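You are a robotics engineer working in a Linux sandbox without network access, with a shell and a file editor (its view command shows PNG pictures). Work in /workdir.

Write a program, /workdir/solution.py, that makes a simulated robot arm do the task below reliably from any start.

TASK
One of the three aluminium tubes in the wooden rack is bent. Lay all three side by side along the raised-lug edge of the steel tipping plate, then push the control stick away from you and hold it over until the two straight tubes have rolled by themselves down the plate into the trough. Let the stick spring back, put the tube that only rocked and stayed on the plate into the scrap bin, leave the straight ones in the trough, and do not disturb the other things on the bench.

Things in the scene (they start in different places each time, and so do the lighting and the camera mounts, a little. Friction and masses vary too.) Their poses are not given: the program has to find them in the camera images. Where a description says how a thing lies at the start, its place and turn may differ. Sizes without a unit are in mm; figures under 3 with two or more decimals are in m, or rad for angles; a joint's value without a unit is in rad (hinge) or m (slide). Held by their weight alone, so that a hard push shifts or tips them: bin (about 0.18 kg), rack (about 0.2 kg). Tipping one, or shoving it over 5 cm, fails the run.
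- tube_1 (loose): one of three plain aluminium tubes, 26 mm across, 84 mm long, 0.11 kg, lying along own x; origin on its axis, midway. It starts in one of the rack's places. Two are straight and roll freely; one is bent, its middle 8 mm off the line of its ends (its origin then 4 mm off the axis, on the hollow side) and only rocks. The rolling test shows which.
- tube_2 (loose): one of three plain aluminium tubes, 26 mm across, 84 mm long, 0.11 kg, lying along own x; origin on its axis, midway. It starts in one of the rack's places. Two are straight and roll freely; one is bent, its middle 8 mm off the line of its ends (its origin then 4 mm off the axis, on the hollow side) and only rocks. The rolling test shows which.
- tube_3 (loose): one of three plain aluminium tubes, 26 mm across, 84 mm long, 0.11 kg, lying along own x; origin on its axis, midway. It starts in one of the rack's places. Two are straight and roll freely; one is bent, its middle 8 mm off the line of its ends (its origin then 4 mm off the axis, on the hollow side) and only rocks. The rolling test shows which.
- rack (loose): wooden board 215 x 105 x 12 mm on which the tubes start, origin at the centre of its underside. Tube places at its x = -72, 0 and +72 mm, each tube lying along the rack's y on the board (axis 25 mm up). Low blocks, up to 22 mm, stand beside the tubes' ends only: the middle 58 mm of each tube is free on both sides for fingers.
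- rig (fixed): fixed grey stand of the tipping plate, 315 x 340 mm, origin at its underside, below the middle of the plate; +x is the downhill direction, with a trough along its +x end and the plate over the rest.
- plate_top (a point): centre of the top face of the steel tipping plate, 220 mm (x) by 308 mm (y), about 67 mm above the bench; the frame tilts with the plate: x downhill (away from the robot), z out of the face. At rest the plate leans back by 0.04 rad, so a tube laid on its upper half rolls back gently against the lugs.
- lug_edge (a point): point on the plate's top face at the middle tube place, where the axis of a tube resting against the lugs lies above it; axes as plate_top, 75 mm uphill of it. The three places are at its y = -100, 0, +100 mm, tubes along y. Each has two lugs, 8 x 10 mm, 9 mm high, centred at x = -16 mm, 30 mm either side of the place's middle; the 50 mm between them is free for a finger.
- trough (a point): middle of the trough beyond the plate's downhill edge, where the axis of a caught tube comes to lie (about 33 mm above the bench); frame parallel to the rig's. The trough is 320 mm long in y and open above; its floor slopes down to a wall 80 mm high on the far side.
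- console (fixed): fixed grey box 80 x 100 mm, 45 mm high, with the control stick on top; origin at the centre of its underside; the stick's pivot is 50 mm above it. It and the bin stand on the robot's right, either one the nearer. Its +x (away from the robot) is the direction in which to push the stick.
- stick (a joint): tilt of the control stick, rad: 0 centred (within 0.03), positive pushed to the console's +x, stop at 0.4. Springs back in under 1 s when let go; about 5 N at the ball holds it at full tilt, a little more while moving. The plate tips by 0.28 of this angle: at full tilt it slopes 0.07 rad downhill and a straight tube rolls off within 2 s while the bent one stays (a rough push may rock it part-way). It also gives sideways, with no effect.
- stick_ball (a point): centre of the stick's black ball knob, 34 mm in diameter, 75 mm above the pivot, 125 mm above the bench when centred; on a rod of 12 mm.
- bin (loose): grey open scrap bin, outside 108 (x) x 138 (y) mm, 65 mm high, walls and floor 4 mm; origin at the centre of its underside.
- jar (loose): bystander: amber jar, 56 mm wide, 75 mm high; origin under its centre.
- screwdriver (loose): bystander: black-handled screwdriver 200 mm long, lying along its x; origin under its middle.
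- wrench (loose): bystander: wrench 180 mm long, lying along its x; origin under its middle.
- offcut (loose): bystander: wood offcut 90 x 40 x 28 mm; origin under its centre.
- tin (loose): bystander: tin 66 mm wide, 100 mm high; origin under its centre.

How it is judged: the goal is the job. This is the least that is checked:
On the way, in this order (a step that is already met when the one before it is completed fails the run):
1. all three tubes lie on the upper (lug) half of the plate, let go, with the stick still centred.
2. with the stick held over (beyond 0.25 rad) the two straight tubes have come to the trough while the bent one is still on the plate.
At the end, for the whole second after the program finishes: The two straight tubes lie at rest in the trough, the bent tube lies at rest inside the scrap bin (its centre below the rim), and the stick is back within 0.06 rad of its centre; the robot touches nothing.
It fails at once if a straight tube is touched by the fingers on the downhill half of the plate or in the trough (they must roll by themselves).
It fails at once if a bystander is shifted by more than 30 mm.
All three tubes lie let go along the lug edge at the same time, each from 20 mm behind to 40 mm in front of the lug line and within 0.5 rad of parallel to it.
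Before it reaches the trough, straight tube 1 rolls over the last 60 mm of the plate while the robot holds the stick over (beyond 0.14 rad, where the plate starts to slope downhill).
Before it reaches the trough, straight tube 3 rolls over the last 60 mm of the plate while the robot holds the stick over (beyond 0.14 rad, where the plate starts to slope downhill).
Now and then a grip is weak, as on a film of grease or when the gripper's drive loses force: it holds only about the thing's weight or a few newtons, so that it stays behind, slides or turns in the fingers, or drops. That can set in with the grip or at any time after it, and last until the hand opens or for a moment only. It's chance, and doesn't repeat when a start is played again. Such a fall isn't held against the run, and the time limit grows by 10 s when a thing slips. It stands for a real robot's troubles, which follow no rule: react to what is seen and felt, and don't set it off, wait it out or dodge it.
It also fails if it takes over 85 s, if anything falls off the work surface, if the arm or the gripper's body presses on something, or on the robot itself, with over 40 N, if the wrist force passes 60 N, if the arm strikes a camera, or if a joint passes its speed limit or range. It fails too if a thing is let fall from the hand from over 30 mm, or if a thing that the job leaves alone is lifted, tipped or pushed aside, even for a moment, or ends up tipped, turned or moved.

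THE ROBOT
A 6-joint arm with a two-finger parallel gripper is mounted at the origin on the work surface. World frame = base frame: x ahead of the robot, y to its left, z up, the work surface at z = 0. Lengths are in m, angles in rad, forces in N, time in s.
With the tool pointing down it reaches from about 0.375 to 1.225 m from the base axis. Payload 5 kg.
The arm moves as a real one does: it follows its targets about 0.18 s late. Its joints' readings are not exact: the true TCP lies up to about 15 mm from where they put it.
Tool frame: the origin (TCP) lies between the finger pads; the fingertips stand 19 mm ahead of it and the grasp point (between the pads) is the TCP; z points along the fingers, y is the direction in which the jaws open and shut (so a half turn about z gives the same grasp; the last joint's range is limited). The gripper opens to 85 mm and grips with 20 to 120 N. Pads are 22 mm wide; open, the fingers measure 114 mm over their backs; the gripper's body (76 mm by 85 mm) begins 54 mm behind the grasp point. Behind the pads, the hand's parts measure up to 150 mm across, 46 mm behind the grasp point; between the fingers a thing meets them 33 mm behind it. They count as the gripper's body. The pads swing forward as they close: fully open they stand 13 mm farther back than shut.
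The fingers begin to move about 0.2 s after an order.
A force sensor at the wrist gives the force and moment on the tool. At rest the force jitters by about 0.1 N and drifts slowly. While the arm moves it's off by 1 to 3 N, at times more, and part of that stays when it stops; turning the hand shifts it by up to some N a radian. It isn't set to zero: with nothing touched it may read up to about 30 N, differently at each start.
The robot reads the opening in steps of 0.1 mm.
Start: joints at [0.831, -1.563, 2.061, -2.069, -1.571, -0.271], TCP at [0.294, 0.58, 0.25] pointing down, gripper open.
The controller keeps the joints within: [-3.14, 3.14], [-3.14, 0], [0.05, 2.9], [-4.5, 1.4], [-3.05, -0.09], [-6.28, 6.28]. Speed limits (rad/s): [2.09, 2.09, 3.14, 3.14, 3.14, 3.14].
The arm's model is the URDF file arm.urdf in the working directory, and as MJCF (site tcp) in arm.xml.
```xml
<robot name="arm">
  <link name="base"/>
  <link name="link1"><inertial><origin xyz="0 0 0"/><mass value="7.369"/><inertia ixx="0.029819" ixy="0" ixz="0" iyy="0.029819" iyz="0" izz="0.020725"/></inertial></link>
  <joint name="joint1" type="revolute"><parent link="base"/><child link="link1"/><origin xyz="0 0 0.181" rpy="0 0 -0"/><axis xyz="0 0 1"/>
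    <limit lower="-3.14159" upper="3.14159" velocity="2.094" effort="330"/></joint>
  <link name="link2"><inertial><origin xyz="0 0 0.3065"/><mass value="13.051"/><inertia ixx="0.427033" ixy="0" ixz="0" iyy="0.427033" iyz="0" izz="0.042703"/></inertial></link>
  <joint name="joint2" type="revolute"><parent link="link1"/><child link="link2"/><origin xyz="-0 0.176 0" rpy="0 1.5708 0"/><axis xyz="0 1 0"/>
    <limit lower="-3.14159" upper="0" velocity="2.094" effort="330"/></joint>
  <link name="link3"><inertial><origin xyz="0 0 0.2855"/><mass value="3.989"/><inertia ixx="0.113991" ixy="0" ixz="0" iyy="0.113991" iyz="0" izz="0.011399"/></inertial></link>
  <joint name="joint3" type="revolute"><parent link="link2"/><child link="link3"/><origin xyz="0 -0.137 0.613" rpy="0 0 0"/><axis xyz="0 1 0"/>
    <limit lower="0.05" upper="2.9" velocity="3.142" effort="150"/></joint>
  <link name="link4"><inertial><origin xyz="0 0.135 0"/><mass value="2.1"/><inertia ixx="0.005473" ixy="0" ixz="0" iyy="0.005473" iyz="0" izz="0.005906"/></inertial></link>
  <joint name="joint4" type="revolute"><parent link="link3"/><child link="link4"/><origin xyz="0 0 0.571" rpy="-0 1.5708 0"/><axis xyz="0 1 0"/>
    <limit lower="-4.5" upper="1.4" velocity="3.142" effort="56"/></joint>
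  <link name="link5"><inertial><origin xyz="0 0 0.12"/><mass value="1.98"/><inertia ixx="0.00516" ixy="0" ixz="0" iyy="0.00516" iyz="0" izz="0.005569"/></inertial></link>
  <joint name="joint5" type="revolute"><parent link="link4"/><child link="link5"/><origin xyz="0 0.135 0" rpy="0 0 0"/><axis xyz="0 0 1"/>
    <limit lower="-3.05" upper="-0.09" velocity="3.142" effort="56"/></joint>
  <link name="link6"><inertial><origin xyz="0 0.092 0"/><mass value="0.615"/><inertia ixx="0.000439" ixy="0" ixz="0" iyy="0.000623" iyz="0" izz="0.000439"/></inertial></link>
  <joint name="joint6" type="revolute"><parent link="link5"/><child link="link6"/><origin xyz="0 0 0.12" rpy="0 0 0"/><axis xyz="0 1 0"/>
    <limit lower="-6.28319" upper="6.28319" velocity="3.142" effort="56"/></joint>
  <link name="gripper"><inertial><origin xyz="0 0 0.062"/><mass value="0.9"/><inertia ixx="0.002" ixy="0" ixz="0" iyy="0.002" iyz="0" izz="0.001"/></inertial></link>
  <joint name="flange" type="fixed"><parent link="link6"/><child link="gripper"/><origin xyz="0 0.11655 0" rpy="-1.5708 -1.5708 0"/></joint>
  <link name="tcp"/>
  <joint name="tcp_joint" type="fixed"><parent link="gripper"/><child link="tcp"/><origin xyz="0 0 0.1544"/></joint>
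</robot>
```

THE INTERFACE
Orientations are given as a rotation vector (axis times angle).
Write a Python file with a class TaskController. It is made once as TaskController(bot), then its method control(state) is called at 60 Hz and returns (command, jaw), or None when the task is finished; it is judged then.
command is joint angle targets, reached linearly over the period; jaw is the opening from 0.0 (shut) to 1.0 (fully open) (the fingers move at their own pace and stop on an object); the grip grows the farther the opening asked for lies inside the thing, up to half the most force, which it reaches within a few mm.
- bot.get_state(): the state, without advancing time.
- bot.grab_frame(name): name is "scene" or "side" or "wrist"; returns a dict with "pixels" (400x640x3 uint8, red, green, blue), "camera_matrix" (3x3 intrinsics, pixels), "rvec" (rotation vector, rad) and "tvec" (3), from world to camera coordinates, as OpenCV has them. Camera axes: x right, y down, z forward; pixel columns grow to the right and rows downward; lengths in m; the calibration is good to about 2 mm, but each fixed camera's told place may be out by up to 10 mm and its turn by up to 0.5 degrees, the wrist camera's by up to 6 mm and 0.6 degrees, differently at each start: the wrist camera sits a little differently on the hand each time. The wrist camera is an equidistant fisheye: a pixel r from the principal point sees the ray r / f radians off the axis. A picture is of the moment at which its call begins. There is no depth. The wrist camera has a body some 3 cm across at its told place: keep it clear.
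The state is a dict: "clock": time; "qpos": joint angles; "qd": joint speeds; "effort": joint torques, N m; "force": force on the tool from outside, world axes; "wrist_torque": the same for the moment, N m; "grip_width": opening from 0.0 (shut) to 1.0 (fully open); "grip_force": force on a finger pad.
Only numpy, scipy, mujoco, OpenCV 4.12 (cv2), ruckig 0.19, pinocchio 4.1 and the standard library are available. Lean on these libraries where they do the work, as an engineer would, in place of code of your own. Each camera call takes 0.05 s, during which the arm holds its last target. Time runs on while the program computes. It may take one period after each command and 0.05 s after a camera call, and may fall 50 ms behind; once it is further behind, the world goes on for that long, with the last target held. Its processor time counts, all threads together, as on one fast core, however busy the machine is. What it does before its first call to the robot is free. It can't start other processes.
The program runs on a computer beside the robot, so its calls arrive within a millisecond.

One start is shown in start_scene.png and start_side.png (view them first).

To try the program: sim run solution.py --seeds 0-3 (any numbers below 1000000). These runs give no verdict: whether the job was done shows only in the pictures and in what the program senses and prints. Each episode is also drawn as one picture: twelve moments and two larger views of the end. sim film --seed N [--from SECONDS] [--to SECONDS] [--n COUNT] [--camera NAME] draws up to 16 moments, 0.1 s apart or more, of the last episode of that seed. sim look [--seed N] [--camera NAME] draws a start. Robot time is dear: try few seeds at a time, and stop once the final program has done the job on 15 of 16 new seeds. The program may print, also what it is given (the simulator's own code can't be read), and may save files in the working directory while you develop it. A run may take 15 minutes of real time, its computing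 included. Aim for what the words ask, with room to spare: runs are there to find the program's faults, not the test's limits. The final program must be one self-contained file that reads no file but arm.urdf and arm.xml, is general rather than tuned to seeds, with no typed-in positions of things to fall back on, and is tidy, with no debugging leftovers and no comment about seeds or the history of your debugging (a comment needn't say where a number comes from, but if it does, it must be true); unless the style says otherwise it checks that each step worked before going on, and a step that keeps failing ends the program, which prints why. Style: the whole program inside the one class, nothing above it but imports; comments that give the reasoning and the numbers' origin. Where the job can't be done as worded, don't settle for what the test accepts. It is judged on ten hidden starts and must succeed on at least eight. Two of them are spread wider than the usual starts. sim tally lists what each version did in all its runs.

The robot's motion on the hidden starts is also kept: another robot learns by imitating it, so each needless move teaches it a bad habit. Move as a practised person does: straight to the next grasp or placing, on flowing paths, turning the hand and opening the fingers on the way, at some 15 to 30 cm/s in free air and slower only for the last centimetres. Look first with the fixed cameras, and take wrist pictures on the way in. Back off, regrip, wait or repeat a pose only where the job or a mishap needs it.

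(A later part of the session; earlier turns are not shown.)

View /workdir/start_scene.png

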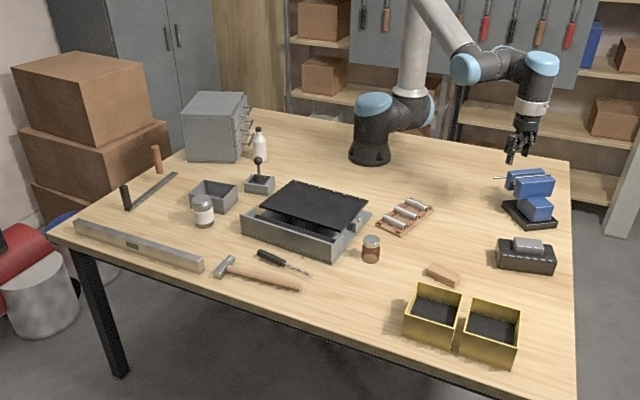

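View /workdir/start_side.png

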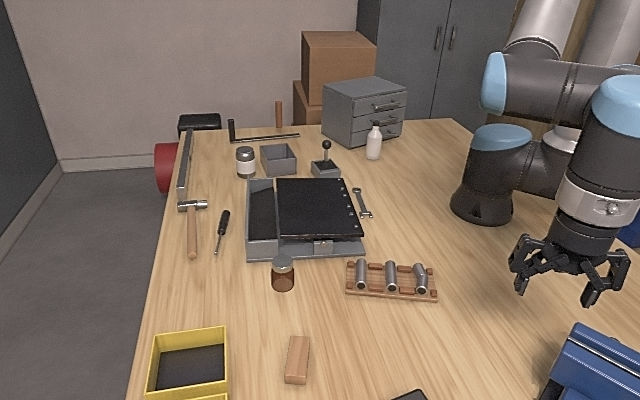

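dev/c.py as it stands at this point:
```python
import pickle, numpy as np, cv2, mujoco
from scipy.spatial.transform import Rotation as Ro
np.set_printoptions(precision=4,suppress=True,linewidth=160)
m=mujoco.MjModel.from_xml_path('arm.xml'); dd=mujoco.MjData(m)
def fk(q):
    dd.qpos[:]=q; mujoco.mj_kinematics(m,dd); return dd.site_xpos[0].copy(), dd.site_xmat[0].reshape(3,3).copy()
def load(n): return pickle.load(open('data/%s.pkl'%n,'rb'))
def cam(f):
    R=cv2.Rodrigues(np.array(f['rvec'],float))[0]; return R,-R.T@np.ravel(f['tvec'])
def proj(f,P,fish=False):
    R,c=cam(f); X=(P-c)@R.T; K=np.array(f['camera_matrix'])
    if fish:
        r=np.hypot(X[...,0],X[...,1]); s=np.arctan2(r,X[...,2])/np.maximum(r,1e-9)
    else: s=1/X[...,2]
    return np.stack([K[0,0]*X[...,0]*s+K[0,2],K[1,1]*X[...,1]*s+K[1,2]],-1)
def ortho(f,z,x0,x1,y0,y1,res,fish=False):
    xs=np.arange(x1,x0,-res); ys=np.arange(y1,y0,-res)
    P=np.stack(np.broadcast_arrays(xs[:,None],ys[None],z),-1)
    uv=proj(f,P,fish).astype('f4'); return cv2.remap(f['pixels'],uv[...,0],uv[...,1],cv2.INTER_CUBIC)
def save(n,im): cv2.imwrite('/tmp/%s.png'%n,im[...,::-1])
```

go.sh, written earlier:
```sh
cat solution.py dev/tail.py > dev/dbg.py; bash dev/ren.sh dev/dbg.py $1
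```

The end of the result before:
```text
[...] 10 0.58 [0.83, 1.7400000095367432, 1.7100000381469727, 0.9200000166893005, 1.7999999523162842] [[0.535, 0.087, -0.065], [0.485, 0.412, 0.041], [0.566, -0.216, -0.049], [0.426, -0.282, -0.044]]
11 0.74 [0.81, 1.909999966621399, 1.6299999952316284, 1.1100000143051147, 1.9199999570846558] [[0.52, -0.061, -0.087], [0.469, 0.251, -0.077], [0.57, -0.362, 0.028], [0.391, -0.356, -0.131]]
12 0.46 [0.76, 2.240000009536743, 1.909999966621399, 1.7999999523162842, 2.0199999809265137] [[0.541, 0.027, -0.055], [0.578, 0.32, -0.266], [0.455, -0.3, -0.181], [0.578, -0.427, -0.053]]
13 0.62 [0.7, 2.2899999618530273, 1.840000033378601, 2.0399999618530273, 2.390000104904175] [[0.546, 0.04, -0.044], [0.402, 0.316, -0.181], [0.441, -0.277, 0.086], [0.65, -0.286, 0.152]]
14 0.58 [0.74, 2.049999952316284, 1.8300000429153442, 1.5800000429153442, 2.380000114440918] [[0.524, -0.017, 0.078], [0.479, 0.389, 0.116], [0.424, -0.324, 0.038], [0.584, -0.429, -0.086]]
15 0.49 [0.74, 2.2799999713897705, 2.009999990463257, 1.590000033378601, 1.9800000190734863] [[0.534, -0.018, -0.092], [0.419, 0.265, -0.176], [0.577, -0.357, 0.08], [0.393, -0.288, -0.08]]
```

```bash
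cd /workdir; bash dev/go.sh 0-1; cat > dev/n.py <<'E'
from c import *
import sys
for s in sys.argv[1:]: print('--',s); print('\n'.join(load('run_s'+s)['notes']))
E
python dev/n.py 0 1
```

```text
seed 0: ran (33.68 s, 0.25 s of it while the program computed)
  peaks (forces smoothed over 0.04 s; joint_speed as a share of its limit): {'wrist_N': 45.34, 'joint_speed': 0.32}
  printed:
seed 1: stopped at 31.18 s: the arm or the gripper's body pressed on something with over 40 N (gripper body on bin_c3) (31.18 s, 0.5 s of it while the program computed)
  peaks (forces smoothed over 0.04 s; joint_speed as a share of its limit): {'wrist_N': 15.55, 'joint_speed': 0.4}
  printed:
seed 0 drawn, picture: /workdir/pics/film_21_0.png
seed 1 drawn, picture: /workdir/pics/film_21_1.png
2 run
-- 0
0.00 pads [-3.9  2.1 -4.5] 0.746
0.00 scan rig 1.783
0.00 scan rack 1.53
0.00 scan console 1.27
0.00 scan bin 1.787
1.37 pads [-3.9  2.1 -4.7] 0.754
1.73 sight rack [409.1 325.2   3.2 -67.2] 0.593 113
1.73 tube 0.0 [480.4 319.   28.4 -72.5] 1.164 0.479
1.75 tube -0.008 [475.3 319.7  28.3 -69.5] 1.028 0.443
1.77 tube 0.008 [487.  318.6  28.4 -23.2] 1.02 0.412
5.23 sight rig [501.  -31.1   2.4 -93.9] 0.626 156
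8.53 sight rack [408.8 322.8   2.1 -70.3] 0.486 153
8.53 tube 0.0 [408.4 318.8  27.1 -54.6] 1.325 0.396
8.55 tube -0.008 [404.6 319.   27.1 -69. ] 1.375 0.589
8.57 tube 0.008 [410.8 317.4  27.1 -57.2] 1.091 0.337
11.65 sight rig [502.4 -30.3   4.  -93.4] 0.513 182
14.60 sight rack [408.9 323.2   2.2 -67.5] 0.445 156
14.60 tube 0.0 [337.  331.3  26.9 -67.3] 1.392 0.632
14.62 tube -0.008 [336.2 329.8  26.9 -74.8] 1.142 0.301
14.63 tube 0.008 [343.3 332.4  26.9 -48.5] 1.283 0.326
17.50 sight rig [ 5.092e+02 -3.150e+01 -1.000e-01 -9.960e+01] 0.484 153
20.57 sight console [ 534.1 -327.3   -9.7   34.2] 0.428 44
26.92 sight rig [502.7 -38.9  -6.1 -91.8] 0.509 148
26.92 tube 0.0 [ 434.3  -23.2   70.2 -102. ] 0.997 0.351
26.93 tube -0.008 [428.7 -23.5  69.9 -89.2] 1.185 0.603
26.95 tube 0.008 [438.7 -21.7  70.4  29.3] 0.797 0.29
29.80 sight bin [ 334.6 -297.8    0.8   29. ] 0.537 32
-- 1
mv: cannot stat 'data/run_1799220811760529257.pkl': No such file or directory
Traceback (most recent call last):
  File "/workdir/dev/n.py", line 3, in <module>
    for s in sys.argv[1:]: print('--',s); print('\n'.join(load('run_s'+s)['notes']))
                                                          ~~~~^^^^^^^^^^^
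  File "/workdir/dev/c.py", line 7, in load
    def load(n): return pickle.load(open('data/%s.pkl'%n,'rb'))
                                    ~~~~^^^^^^^^^^^^^^^^^^^^^^
FileNotFoundError: [Errno 2] No such file or directory: 'data/run_s1.pkl'
```

View /workdir/pics/film_21_0.png

```bash
cd /workdir; cat > dev/w.py <<'E'
from c import *
import sys
d=load('run_s'+sys.argv[1]); t0,t1=(map(float,sys.argv[2:4]) if len(sys.argv)>2 else (0,99))
ims=[]
for f in d['fr']:
    if f['name']=='wrist' and t0<=f['state']['clock']<=t1: ims.append(cv2.putText(f['frame']['pixels'].copy(),'%.2f'%f['state']['clock'],(5,25),0,.8,(255,0,0),2))
ims=ims[:15]
while len(ims)%3: ims.append(ims[0]*0)
save('a',np.vstack([np.hstack(ims[i:i+3]) for i in range(0,len(ims),3)]))
E
cat > dev/l.py <<'E'
from c import *
import sys
d=load('run_s'+sys.argv[1]); t0,t1,k=map(float,sys.argv[2:5]); f0=d['log'][0][0]['force']
for st,r,h,g in [l for l in d['log'] if t0<=l[0]['clock']<=t1][::int(k)]:
    if r: print('%.2f'%st['clock'],(fk(st['qpos'])[0]*1000).round(1),(st['force']-f0).round(1),st['wrist_torque'].round(2),'w %.1f gf %.1f'%(85*st['grip_width'],st['grip_force']),round(r[1]*85),int(h))
E
python dev/w.py 0; python dev/l.py 0 2.5 8 5; python dev/l.py 0 17.5 26 6;
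```

View /tmp/a.png

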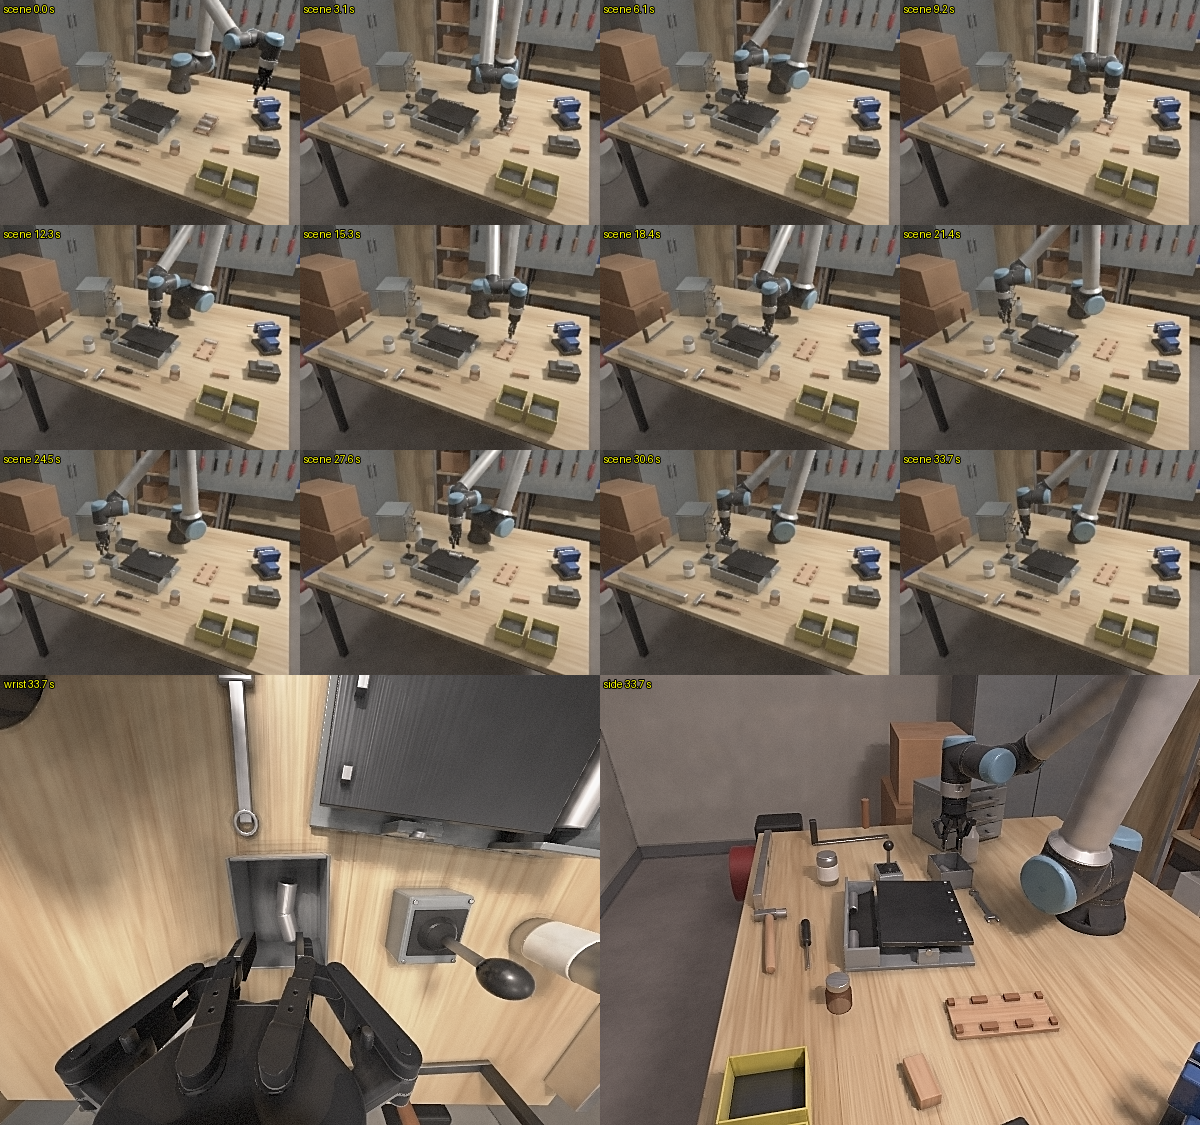

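```text
2.50 [480.5 319.4  79.9] [-0.8 -0.1 -0.1] [ 0.35 -0.43 -0.14] w 48.0 gf 0.0 48 0
2.58 [480.6 319.2  67.2] [-0.5  0.  -0.1] [ 0.35 -0.43 -0.15] w 48.0 gf 0.0 48 0
2.67 [480.5 319.1  56.1] [-0.3  0.1 -0.9] [ 0.35 -0.42 -0.14] w 48.0 gf 0.0 48 0
2.75 [480.4 319.   47.9] [-0.1  0.7 -1.5] [ 0.34 -0.42 -0.14] w 48.0 gf 0.0 48 0
2.83 [480.2 319.   43.3] [-0.1  0.4 -0.4] [ 0.35 -0.43 -0.14] w 48.0 gf 0.0 48 0
2.92 [480.3 319.   41.1] [ 0.1  0.2 -0.4] [ 0.35 -0.43 -0.15] w 48.0 gf 0.0 14 0
3.00 [480.3 319.   40.1] [-0.3 -0.5 -0. ] [ 0.35 -0.44 -0.15] w 48.0 gf 0.0 14 0
3.08 [480.3 319.   39.7] [ 0.   0.1 -0.1] [ 0.35 -0.44 -0.14] w 48.0 gf 0.0 14 0
3.17 [480.4 319.   39.5] [-0.4  0.2 -0.5] [ 0.36 -0.44 -0.14] w 42.2 gf 0.0 14 0
3.25 [480.4 319.   39.4] [-0. -0. -0.] [ 0.35 -0.44 -0.14] w 29.9 gf 0.0 14 0
3.33 [480.6 319.1  39.6] [-1.1 -0.3  5. ] [ 0.21 -0.14 -0.14] w 23.8 gf 58.5 14 1
3.42 [480.6 319.1  39.7] [0.5 0.3 1.5] [ 0.42 -0.57 -0.13] w 23.8 gf 58.7 14 1
3.50 [480.3 319.   40.3] [-0.1  0.3 -2.2] [ 0.34 -0.42 -0.15] w 23.8 gf 58.9 14 1
3.58 [480.1 318.9  43.4] [-0.3 -0.2 -2.5] [ 0.36 -0.42 -0.14] w 23.8 gf 58.9 14 1
3.67 [480.1 318.9  50.7] [-0.6 -0.1 -2.8] [ 0.37 -0.44 -0.15] w 23.8 gf 58.9 14 1
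3.75 [480.2 318.7  62.2] [-0.2  0.3 -2.5] [ 0.4  -0.43 -0.15] w 23.8 gf 58.9 14 1
3.83 [480.3 317.2  76.7] [ 0.5  0.4 -1.1] [ 0.46 -0.45 -0.15] w 23.8 gf 58.9 14 1
3.92 [479.9 312.4  92. ] [ 0.4  1.3 -2.2] [ 0.54 -0.46 -0.15] w 23.8 gf 58.9 14 1
4.00 [478.8 302.7 105.5] [-1.2  2.  -0.8] [ 0.55 -0.45 -0.14] w 23.8 gf 58.9 14 1
4.08 [476.9 288.  115.1] [ 0.3 -0.3 -0.1] [ 0.48 -0.46 -0.14] w 23.8 gf 58.9 14 1
4.17 [474.5 269.4 120.6] [-0.4 -1.3 -0.6] [ 0.42 -0.43 -0.15] w 23.8 gf 58.9 14 1
4.25 [471.7 248.8 123.2] [-0.2 -0.8 -0.2] [ 0.39 -0.44 -0.15] w 23.8 gf 58.9 14 1
4.33 [468.7 227.3 124.4] [-0.9  0.1 -1. ] [ 0.36 -0.43 -0.15] w 23.8 gf 58.9 14 1
4.42 [465.7 205.3 124.9] [-1.6  0.6 -1. ] [ 0.35 -0.43 -0.14] w 23.8 gf 58.9 14 1
4.50 [462.7 183.1 125.1] [-0.1  0.3 -2.1] [ 0.34 -0.42 -0.15] w 23.8 gf 58.9 14 1
4.58 [459.6 160.9 125.1] [ 0.2 -0.2 -1.7] [ 0.33 -0.43 -0.14] w 23.8 gf 58.9 14 1
4.67 [456.6 138.7 125.1] [-0.1 -1.6 -2.1] [ 0.34 -0.42 -0.15] w 23.8 gf 58.9 14 1
4.75 [453.6 116.4 125.1] [-0.9 -1.3 -0.2] [ 0.32 -0.43 -0.15] w 23.8 gf 58.9 14 1
4.83 [450.5  94.1 125.1] [-0.2 -0.2 -2. ] [ 0.33 -0.43 -0.14] w 23.8 gf 58.9 14 1
4.92 [447.5  71.9 125.1] [ 0.3  0.1 -0.9] [ 0.33 -0.43 -0.15] w 23.8 gf 58.9 14 1
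5.00 [444.5  49.7 125.1] [ 0.8 -0.8 -1.2] [ 0.33 -0.41 -0.15] w 23.8 gf 58.9 14 1
5.08 [441.4  27.4 125.1] [-0.2 -0.2 -2.9] [ 0.33 -0.42 -0.15] w 23.8 gf 58.9 14 1
5.17 [438.4   5.2 125. ] [-1.2 -2.2 -3.1] [ 0.32 -0.43 -0.15] w 23.8 gf 58.9 14 1
5.30 [433.9 -26.1 125. ] [ 0.5 -0.5 -1.9] [ 0.35 -0.43 -0.15] w 23.8 gf 58.9 14 1
5.38 [431.4 -43.8 124.9] [-0.5  1.  -1.6] [ 0.4  -0.41 -0.15] w 23.8 gf 58.9 14 1
5.47 [429.2 -63.3 124.9] [-1.2 -0.2 -1.3] [ 0.32 -0.41 -0.15] w 23.8 gf 58.9 14 1
5.55 [427.6 -82.7 124.9] [-0.5 -0.2  0.4] [ 0.22 -0.39 -0.14] w 23.8 gf 58.9 14 1
5.63 [426.8 -99.2 124.4] [-1.4 -0.6 -0.8] [ 0.14 -0.41 -0.14] w 23.8 gf 58.9 14 1
5.72 [ 426.4 -110.6  121.9] [ 0.  -2.1 -0.1] [ 0.12 -0.4  -0.13] w 23.8 gf 58.9 14 1
5.80 [ 426.1 -116.8  116.8] [ 0.2 -0.9 -0.7] [ 0.2  -0.41 -0.14] w 23.8 gf 58.9 14 1
5.88 [ 425.9 -119.7  109.7] [-0.2 -1.2 -0.4] [ 0.25 -0.41 -0.14] w 23.8 gf 58.9 14 1
5.97 [ 425.7 -120.9  102.7] [ 0.6 -0.3 -0.7] [ 0.29 -0.41 -0.14] w 23.8 gf 58.9 14 1
6.05 [ 425.5 -121.4   97.5] [-0.3 -0.1 -1.7] [ 0.3  -0.41 -0.15] w 23.8 gf 58.9 14 1
6.13 [ 425.5 -121.7   94.7] [-0.6 -0.1 -1.7] [ 0.3  -0.42 -0.14] w 23.8 gf 58.9 14 1
6.22 [ 425.5 -121.8   93.4] [-0.4 -0.4 -1.3] [ 0.31 -0.41 -0.15] w 23.8 gf 58.9 48 0
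6.30 [ 425.5 -121.8   92.8] [-0.5 -0.2 -1.4] [ 0.31 -0.43 -0.13] w 23.8 gf 58.9 48 0
6.38 [ 425.5 -121.9   92.6] [-0.3  0.2 -0.2] [ 0.33 -0.39 -0.15] w 27.4 gf 0.0 48 0
6.47 [ 425.6 -121.9   92.5] [-0.4  0.1  0.3] [ 0.31 -0.42 -0.14] w 39.4 gf 0.0 48 0
6.55 [ 425.6 -121.9   92.5] [-0.3 -0.1 -0.1] [ 0.32 -0.41 -0.14] w 47.9 gf 0.0 48 0
6.63 [ 425.6 -121.9   93.3] [-0.4  0.2 -0.4] [ 0.31 -0.41 -0.14] w 48.0 gf 0.0 48 0
6.72 [ 425.5 -121.9   96.3] [ 0.  -0.4 -0.2] [ 0.32 -0.41 -0.14] w 48.0 gf 0.0 48 0
6.80 [ 425.5 -121.9  101.9] [-0.6 -0.3 -0.5] [ 0.31 -0.4  -0.15] w 48.0 gf 0.0 48 0
6.88 [ 425.7 -121.9  109. ] [ 0.2 -0.1  1.1] [ 0.3  -0.41 -0.14] w 48.0 gf 0.0 48 0
6.97 [ 425.8 -121.1  115.8] [-0.4 -0.7  0.6] [ 0.24 -0.41 -0.15] w 48.0 gf 0.0 48 0
7.05 [ 425.7 -117.8  120.6] [-0.1 -1.5  1. ] [ 0.18 -0.41 -0.14] w 48.0 gf 0.0 48 0
7.13 [ 425.5 -110.1  123. ] [-0.9 -0.9  1.2] [ 0.17 -0.42 -0.14] w 48.0 gf 0.0 48 0
7.22 [425.2 -97.3 124.2] [-0.7 -0.3 -0.1] [ 0.18 -0.42 -0.14] w 48.0 gf 0.0 48 0
7.30 [424.7 -80.  124.7] [-0.4 -0.6 -0.3] [ 0.23 -0.42 -0.14] w 48.0 gf 0.0 48 0
7.38 [424.1 -59.9 124.9] [-0.5  0.   0.5] [ 0.27 -0.42 -0.14] w 48.0 gf 0.0 48 0
7.47 [423.5 -38.6 125. ] [-1.2  0.9  0.1] [ 0.3  -0.42 -0.15] w 48.0 gf 0.0 48 0
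7.55 [422.7 -16.6 125. ] [ 0.8  0.3 -0.2] [ 0.33 -0.42 -0.14] w 48.0 gf 0.0 48 0
7.63 [422.    5.6 125. ] [-0.8 -0.1 -0.4] [ 0.33 -0.42 -0.14] w 48.0 gf 0.0 48 0
7.72 [421.2  28.  125. ] [-0.5  0.8 -0.3] [ 0.33 -0.41 -0.14] w 48.0 gf 0.0 48 0
7.80 [420.3  50.4 125. ] [0.2 1.  0.2] [ 0.33 -0.42 -0.13] w 48.0 gf 0.0 48 0
7.88 [419.6  72.8 125. ] [-0.1  0.9  1.3] [ 0.32 -0.41 -0.15] w 48.0 gf 0.0 48 0
7.97 [418.7  95.2 125.1] [-0.4  0.3  0.2] [ 0.33 -0.41 -0.14] w 48.0 gf 0.0 48 0
17.50 [408.4 165.1 124.9] [ 0.5 -0.7 -1.6] [ 0.09 -0.56 -0.14] w 23.8 gf 58.9 14 1
17.60 [416.5 145.5 124.9] [-0.6  1.2 -2.9] [ 0.37 -0.38 -0.14] w 23.8 gf 58.9 14 1
17.70 [425.6 125.1 124.9] [-2.2 -0.1 -1.5] [ 0.32 -0.39 -0.14] w 23.8 gf 58.9 14 1
17.80 [436.  105.  124.9] [ 0.6 -1.  -0.3] [ 0.21 -0.47 -0.14] w 23.8 gf 58.9 14 1
17.90 [444.8  89.3 124.1] [ 0.6  0.  -1.1] [ 0.16 -0.53 -0.14] w 23.8 gf 58.9 14 1
18.00 [449.8  80.  120.1] [-0.4  0.  -1. ] [ 0.19 -0.49 -0.15] w 23.8 gf 58.9 14 1
18.10 [451.9  75.7 112.2] [-0.7 -0.7 -1.2] [ 0.26 -0.45 -0.14] w 23.8 gf 58.9 14 1
18.20 [452.6  74.  102.8] [-0.7 -1.1 -2.6] [ 0.29 -0.43 -0.14] w 23.8 gf 58.9 14 1
18.30 [452.8  73.4  95.4] [ 0.5 -0.2 -1.8] [ 0.32 -0.43 -0.15] w 23.8 gf 58.9 14 1
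18.40 [452.8  73.2  91.5] [-0.1  0.2 -1.6] [ 0.32 -0.42 -0.14] w 23.8 gf 58.9 14 1
18.50 [453.1  73.   90.1] [-1.4  0.1  4.5] [ 0.34 -0.09 -0.15] w 23.8 gf 59.4 48 0
18.60 [453.2  73.   89.5] [-1.7  0.5  4.4] [ 0.34 -0.1  -0.16] w 23.8 gf 59.4 48 0
18.70 [453.1  73.   89.2] [-0.1  0.   0.1] [ 0.33 -0.41 -0.15] w 32.1 gf 0.0 48 0
18.80 [453.   73.   89.1] [-0.3  0.1 -0.3] [ 0.33 -0.42 -0.14] w 46.8 gf 0.0 48 0
18.90 [452.9  73.   89.6] [-0.4  0.2 -0.8] [ 0.34 -0.39 -0.14] w 48.0 gf 0.0 48 0
19.00 [452.9  73.   93.2] [-0.6 -0.9 -1.1] [ 0.31 -0.41 -0.14] w 48.0 gf 0.0 56 0
19.10 [452.9  73.  102.7] [-0.5 -0.2 -0.9] [ 0.35 -0.42 -0.14] w 48.0 gf 0.0 56 0
19.20 [453.4  72.3 118.6] [-1.2  0.1  0.4] [ 0.38 -0.41 -0.14] w 48.0 gf 0.0 56 0
19.30 [454.7  68.7 138.6] [-1.9  0.9  0.1] [ 0.46 -0.39 -0.15] w 55.9 gf 0.0 56 0
19.40 [457.3  59.1 158.5] [-0.7  0.4 -1.2] [ 0.49 -0.38 -0.15] w 56.0 gf 0.0 56 0
19.50 [461.7  42.6 174.2] [-0.4  1.1  1.1] [ 0.44 -0.39 -0.15] w 56.0 gf 0.0 56 0
19.60 [467.2  21.  183.4] [ 0.5  1.  -0.3] [ 0.38 -0.4  -0.15] w 56.0 gf 0.0 56 0
19.70 [473.3  -3.3 187.5] [-0.2 -0.2 -0.7] [ 0.34 -0.41 -0.14] w 56.0 gf 0.0 56 0
19.80 [479.6 -28.8 189.2] [-1.3  0.8 -0.2] [ 0.34 -0.42 -0.15] w 56.0 gf 0.0 56 0
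19.90 [486.1 -54.7 189.8] [-2.5 -0.8  0.1] [ 0.34 -0.42 -0.14] w 56.0 gf 0.0 56 0
20.00 [492.6 -80.7 190.1] [ 0.3  0.2 -0.7] [ 0.34 -0.41 -0.15] w 56.0 gf 0.0 56 0
20.10 [ 499.1 -106.9  190.2] [ 0.5 -1.7 -0.5] [ 0.32 -0.41 -0.14] w 56.0 gf 0.0 56 0
20.20 [ 505.6 -133.1  190.2] [-0.6 -0.7  0.8] [ 0.33 -0.41 -0.15] w 56.0 gf 0.0 56 0
20.30 [ 512.2 -159.3  190.2] [-0.1  0.7  0.2] [ 0.34 -0.42 -0.15] w 56.0 gf 0.0 56 0
20.40 [ 518.7 -185.5  190.3] [-0.5  0.3  0.5] [ 0.33 -0.42 -0.15] w 56.0 gf 0.0 56 0
20.50 [ 525.3 -211.7  190.3] [-1.5 -0.5 -0.4] [ 0.33 -0.41 -0.15] w 56.0 gf 0.0 56 0
20.65 [ 533.6 -245.8  190.2] [-0.  -0.4 -0.4] [ 0.34 -0.4  -0.15] w 56.0 gf 0.0 56 0
20.75 [ 538.3 -265.9  190.2] [-1.4 -0.1 -1.4] [ 0.33 -0.44 -0.15] w 56.0 gf 0.0 56 0
20.85 [ 541.6 -285.8  190.2] [ 0.3 -0.9  1.1] [ 0.28 -0.48 -0.14] w 56.0 gf 0.0 56 0
20.95 [ 542.3 -302.7  189.8] [-0.8 -1.3  0.7] [ 0.24 -0.46 -0.14] w 56.0 gf 0.0 56 0
21.05 [ 541.2 -314.8  187. ] [-0.9 -0.8  0.9] [ 0.22 -0.41 -0.14] w 56.0 gf 0.0 56 0
21.15 [ 540.  -321.7  179.2] [ 0.2 -0.1  1.1] [ 0.25 -0.39 -0.14] w 56.0 gf 0.0 56 0
21.25 [ 539.3 -324.8  167.1] [ 0.9 -0.3  0.7] [ 0.3  -0.41 -0.14] w 56.0 gf 0.0 56 0
21.35 [ 539.  -325.9  152.6] [-0.3 -0.3  0.5] [ 0.32 -0.42 -0.14] w 56.0 gf 0.0 56 0
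21.45 [ 538.8 -326.3  138.1] [-0.4 -0.5 -0.2] [ 0.32 -0.4  -0.14] w 56.0 gf 0.0 56 0
21.55 [ 538.7 -326.3  126.9] [-1.7  0.8 -0.4] [ 0.34 -0.41 -0.14] w 56.0 gf 0.0 56 0
21.65 [ 538.5 -326.3  120.5] [-0.4  1.  -0.5] [ 0.34 -0.41 -0.14] w 56.0 gf 0.0 56 0
21.75 [ 538.5 -326.3  117.9] [-0.4  0.9 -0.3] [ 0.33 -0.42 -0.14] w 56.0 gf 0.0 56 0
21.85 [ 539.  -326.3  116.8] [-0.1  0.1  0.5] [ 0.34 -0.39 -0.14] w 56.0 gf 0.0 56 0
21.95 [ 540.8 -326.3  116.2] [-1.7  0.2  1.2] [ 0.34 -0.07 -0.13] w 56.0 gf 0.6 56 0
22.05 [ 543.8 -326.3  115.6] [-2.6 -0.   2. ] [ 0.35  0.15 -0.12] w 56.0 gf 1.0 56 0
22.15 [ 547.4 -326.1  115. ] [-3.2  0.2  1.9] [ 0.35  0.32 -0.12] w 56.0 gf 1.3 56 0
22.25 [ 551.2 -326.   114.5] [-4.1 -0.2  3. ] [ 0.35  0.47 -0.11] w 56.0 gf 1.6 56 0
22.35 [ 555.  -325.9  113.9] [-4.3  0.7  3.1] [ 0.35  0.62 -0.1 ] w 56.0 gf 1.8 56 0
22.45 [ 559.  -325.8  113.3] [-4.6  0.3  3.9] [ 0.36  0.76 -0.1 ] w 56.0 gf 2.1 56 0
22.55 [ 562.9 -325.7  112.8] [-5.2 -0.2  3.6] [ 0.36  0.87 -0.09] w 56.0 gf 2.3 56 0
22.65 [ 566.7 -325.6  112.2] [-5.7 -0.2  4.8] [ 0.36  0.95 -0.08] w 56.0 gf 2.5 56 0
22.75 [ 569.4 -325.5  111.8] [-5.   0.2  4.4] [ 0.36  0.91 -0.09] w 56.0 gf 2.4 56 0
22.85 [ 570.7 -325.4  111.6] [-4.5  0.4  4.2] [ 0.37  0.87 -0.09] w 56.0 gf 2.3 56 0
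23.05 [ 571.4 -325.4  111.5] [-4.9  0.   4.8] [ 0.37  0.81 -0.09] w 56.0 gf 2.2 56 0
23.15 [ 571.5 -325.4  111.5] [-4.5  0.1  4.2] [ 0.37  0.77 -0.09] w 56.0 gf 2.1 56 0
23.35 [ 571.5 -325.4  111.5] [-4.1  0.1  4. ] [ 0.37  0.68 -0.1 ] w 56.0 gf 1.9 56 0
23.55 [ 571.5 -325.4  111.5] [-3.7  0.1  3.7] [ 0.38  0.56 -0.11] w 56.0 gf 1.7 56 0
23.65 [ 571.5 -325.4  111.5] [-3.6 -0.3  3. ] [ 0.36  0.47 -0.11] w 56.0 gf 1.6 56 0
23.85 [ 571.5 -325.3  111.4] [-4.3  0.2  2.1] [ 0.36  0.67 -0.1 ] w 56.0 gf 2.0 56 0
24.05 [ 571.4 -325.2  111.3] [-4.4  0.   0.7] [ 0.33  0.66 -0.09] w 56.0 gf 2.1 56 0
24.15 [ 571.4 -325.2  111.3] [-4.4 -0.1  1.1] [ 0.33  0.65 -0.1 ] w 56.0 gf 2.1 56 0
24.35 [ 571.4 -325.3  111.3] [-4.4  0.1  0.6] [ 0.34  0.66 -0.09] w 56.0 gf 2.1 56 0
24.55 [ 571.4 -325.2  111.3] [-4.2 -0.2  0.6] [ 0.32  0.65 -0.1 ] w 56.0 gf 2.1 56 0
24.65 [ 571.4 -325.2  111.3] [-4.7 -0.   0.9] [ 0.33  0.66 -0.09] w 56.0 gf 2.1 56 0
24.85 [ 571.4 -325.2  111.3] [-4.6 -0.1  0.8] [ 0.33  0.65 -0.09] w 56.0 gf 2.1 56 0
24.95 [ 571.1 -325.3  111.3] [-3.8 -0.1  0.3] [ 0.33  0.55 -0.1 ] w 56.0 gf 1.9 56 0
25.05 [ 569.1 -325.3  111.6] [-2.5 -0.1 -1.5] [ 0.3   0.23 -0.1 ] w 56.0 gf 1.5 56 0
25.15 [ 564.3 -325.4  112.2] [-1.8 -0.5 -1.4] [ 0.32 -0.12 -0.13] w 56.0 gf 0.7 56 0
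25.25 [ 557.8 -325.7  113.4] [ 0.5 -1.3  0.1] [ 0.34 -0.38 -0.13] w 56.0 gf 0.1 56 0
25.35 [ 550.6 -326.   114.5] [-1.6 -0.3  0.2] [ 0.34 -0.4  -0.15] w 56.0 gf 0.0 56 0
25.45 [ 544.4 -326.2  115.8] [-0.9  0.1 -0.5] [ 0.34 -0.35 -0.14] w 56.0 gf 0.0 56 0
25.55 [ 540.9 -326.2  119.1] [-0.3 -0.5 -1.2] [ 0.34 -0.37 -0.14] w 56.0 gf 0.0 56 0
25.65 [ 539.4 -326.3  127.2] [-0.6  0.  -1.1] [ 0.33 -0.39 -0.14] w 56.0 gf 0.0 48 0
25.75 [ 539.  -326.4  140.4] [-1.2  0.3  0.9] [ 0.32 -0.4  -0.14] w 56.0 gf 0.0 48 0
25.85 [ 538.8 -325.9  155.9] [ 0.1 -1.2  0.6] [ 0.28 -0.43 -0.14] w 56.0 gf 0.0 48 0
25.95 [ 537.7 -322.6  169.7] [ 0.4 -0.6  1.3] [ 0.2  -0.46 -0.13] w 48.0 gf 0.0 48 0
```

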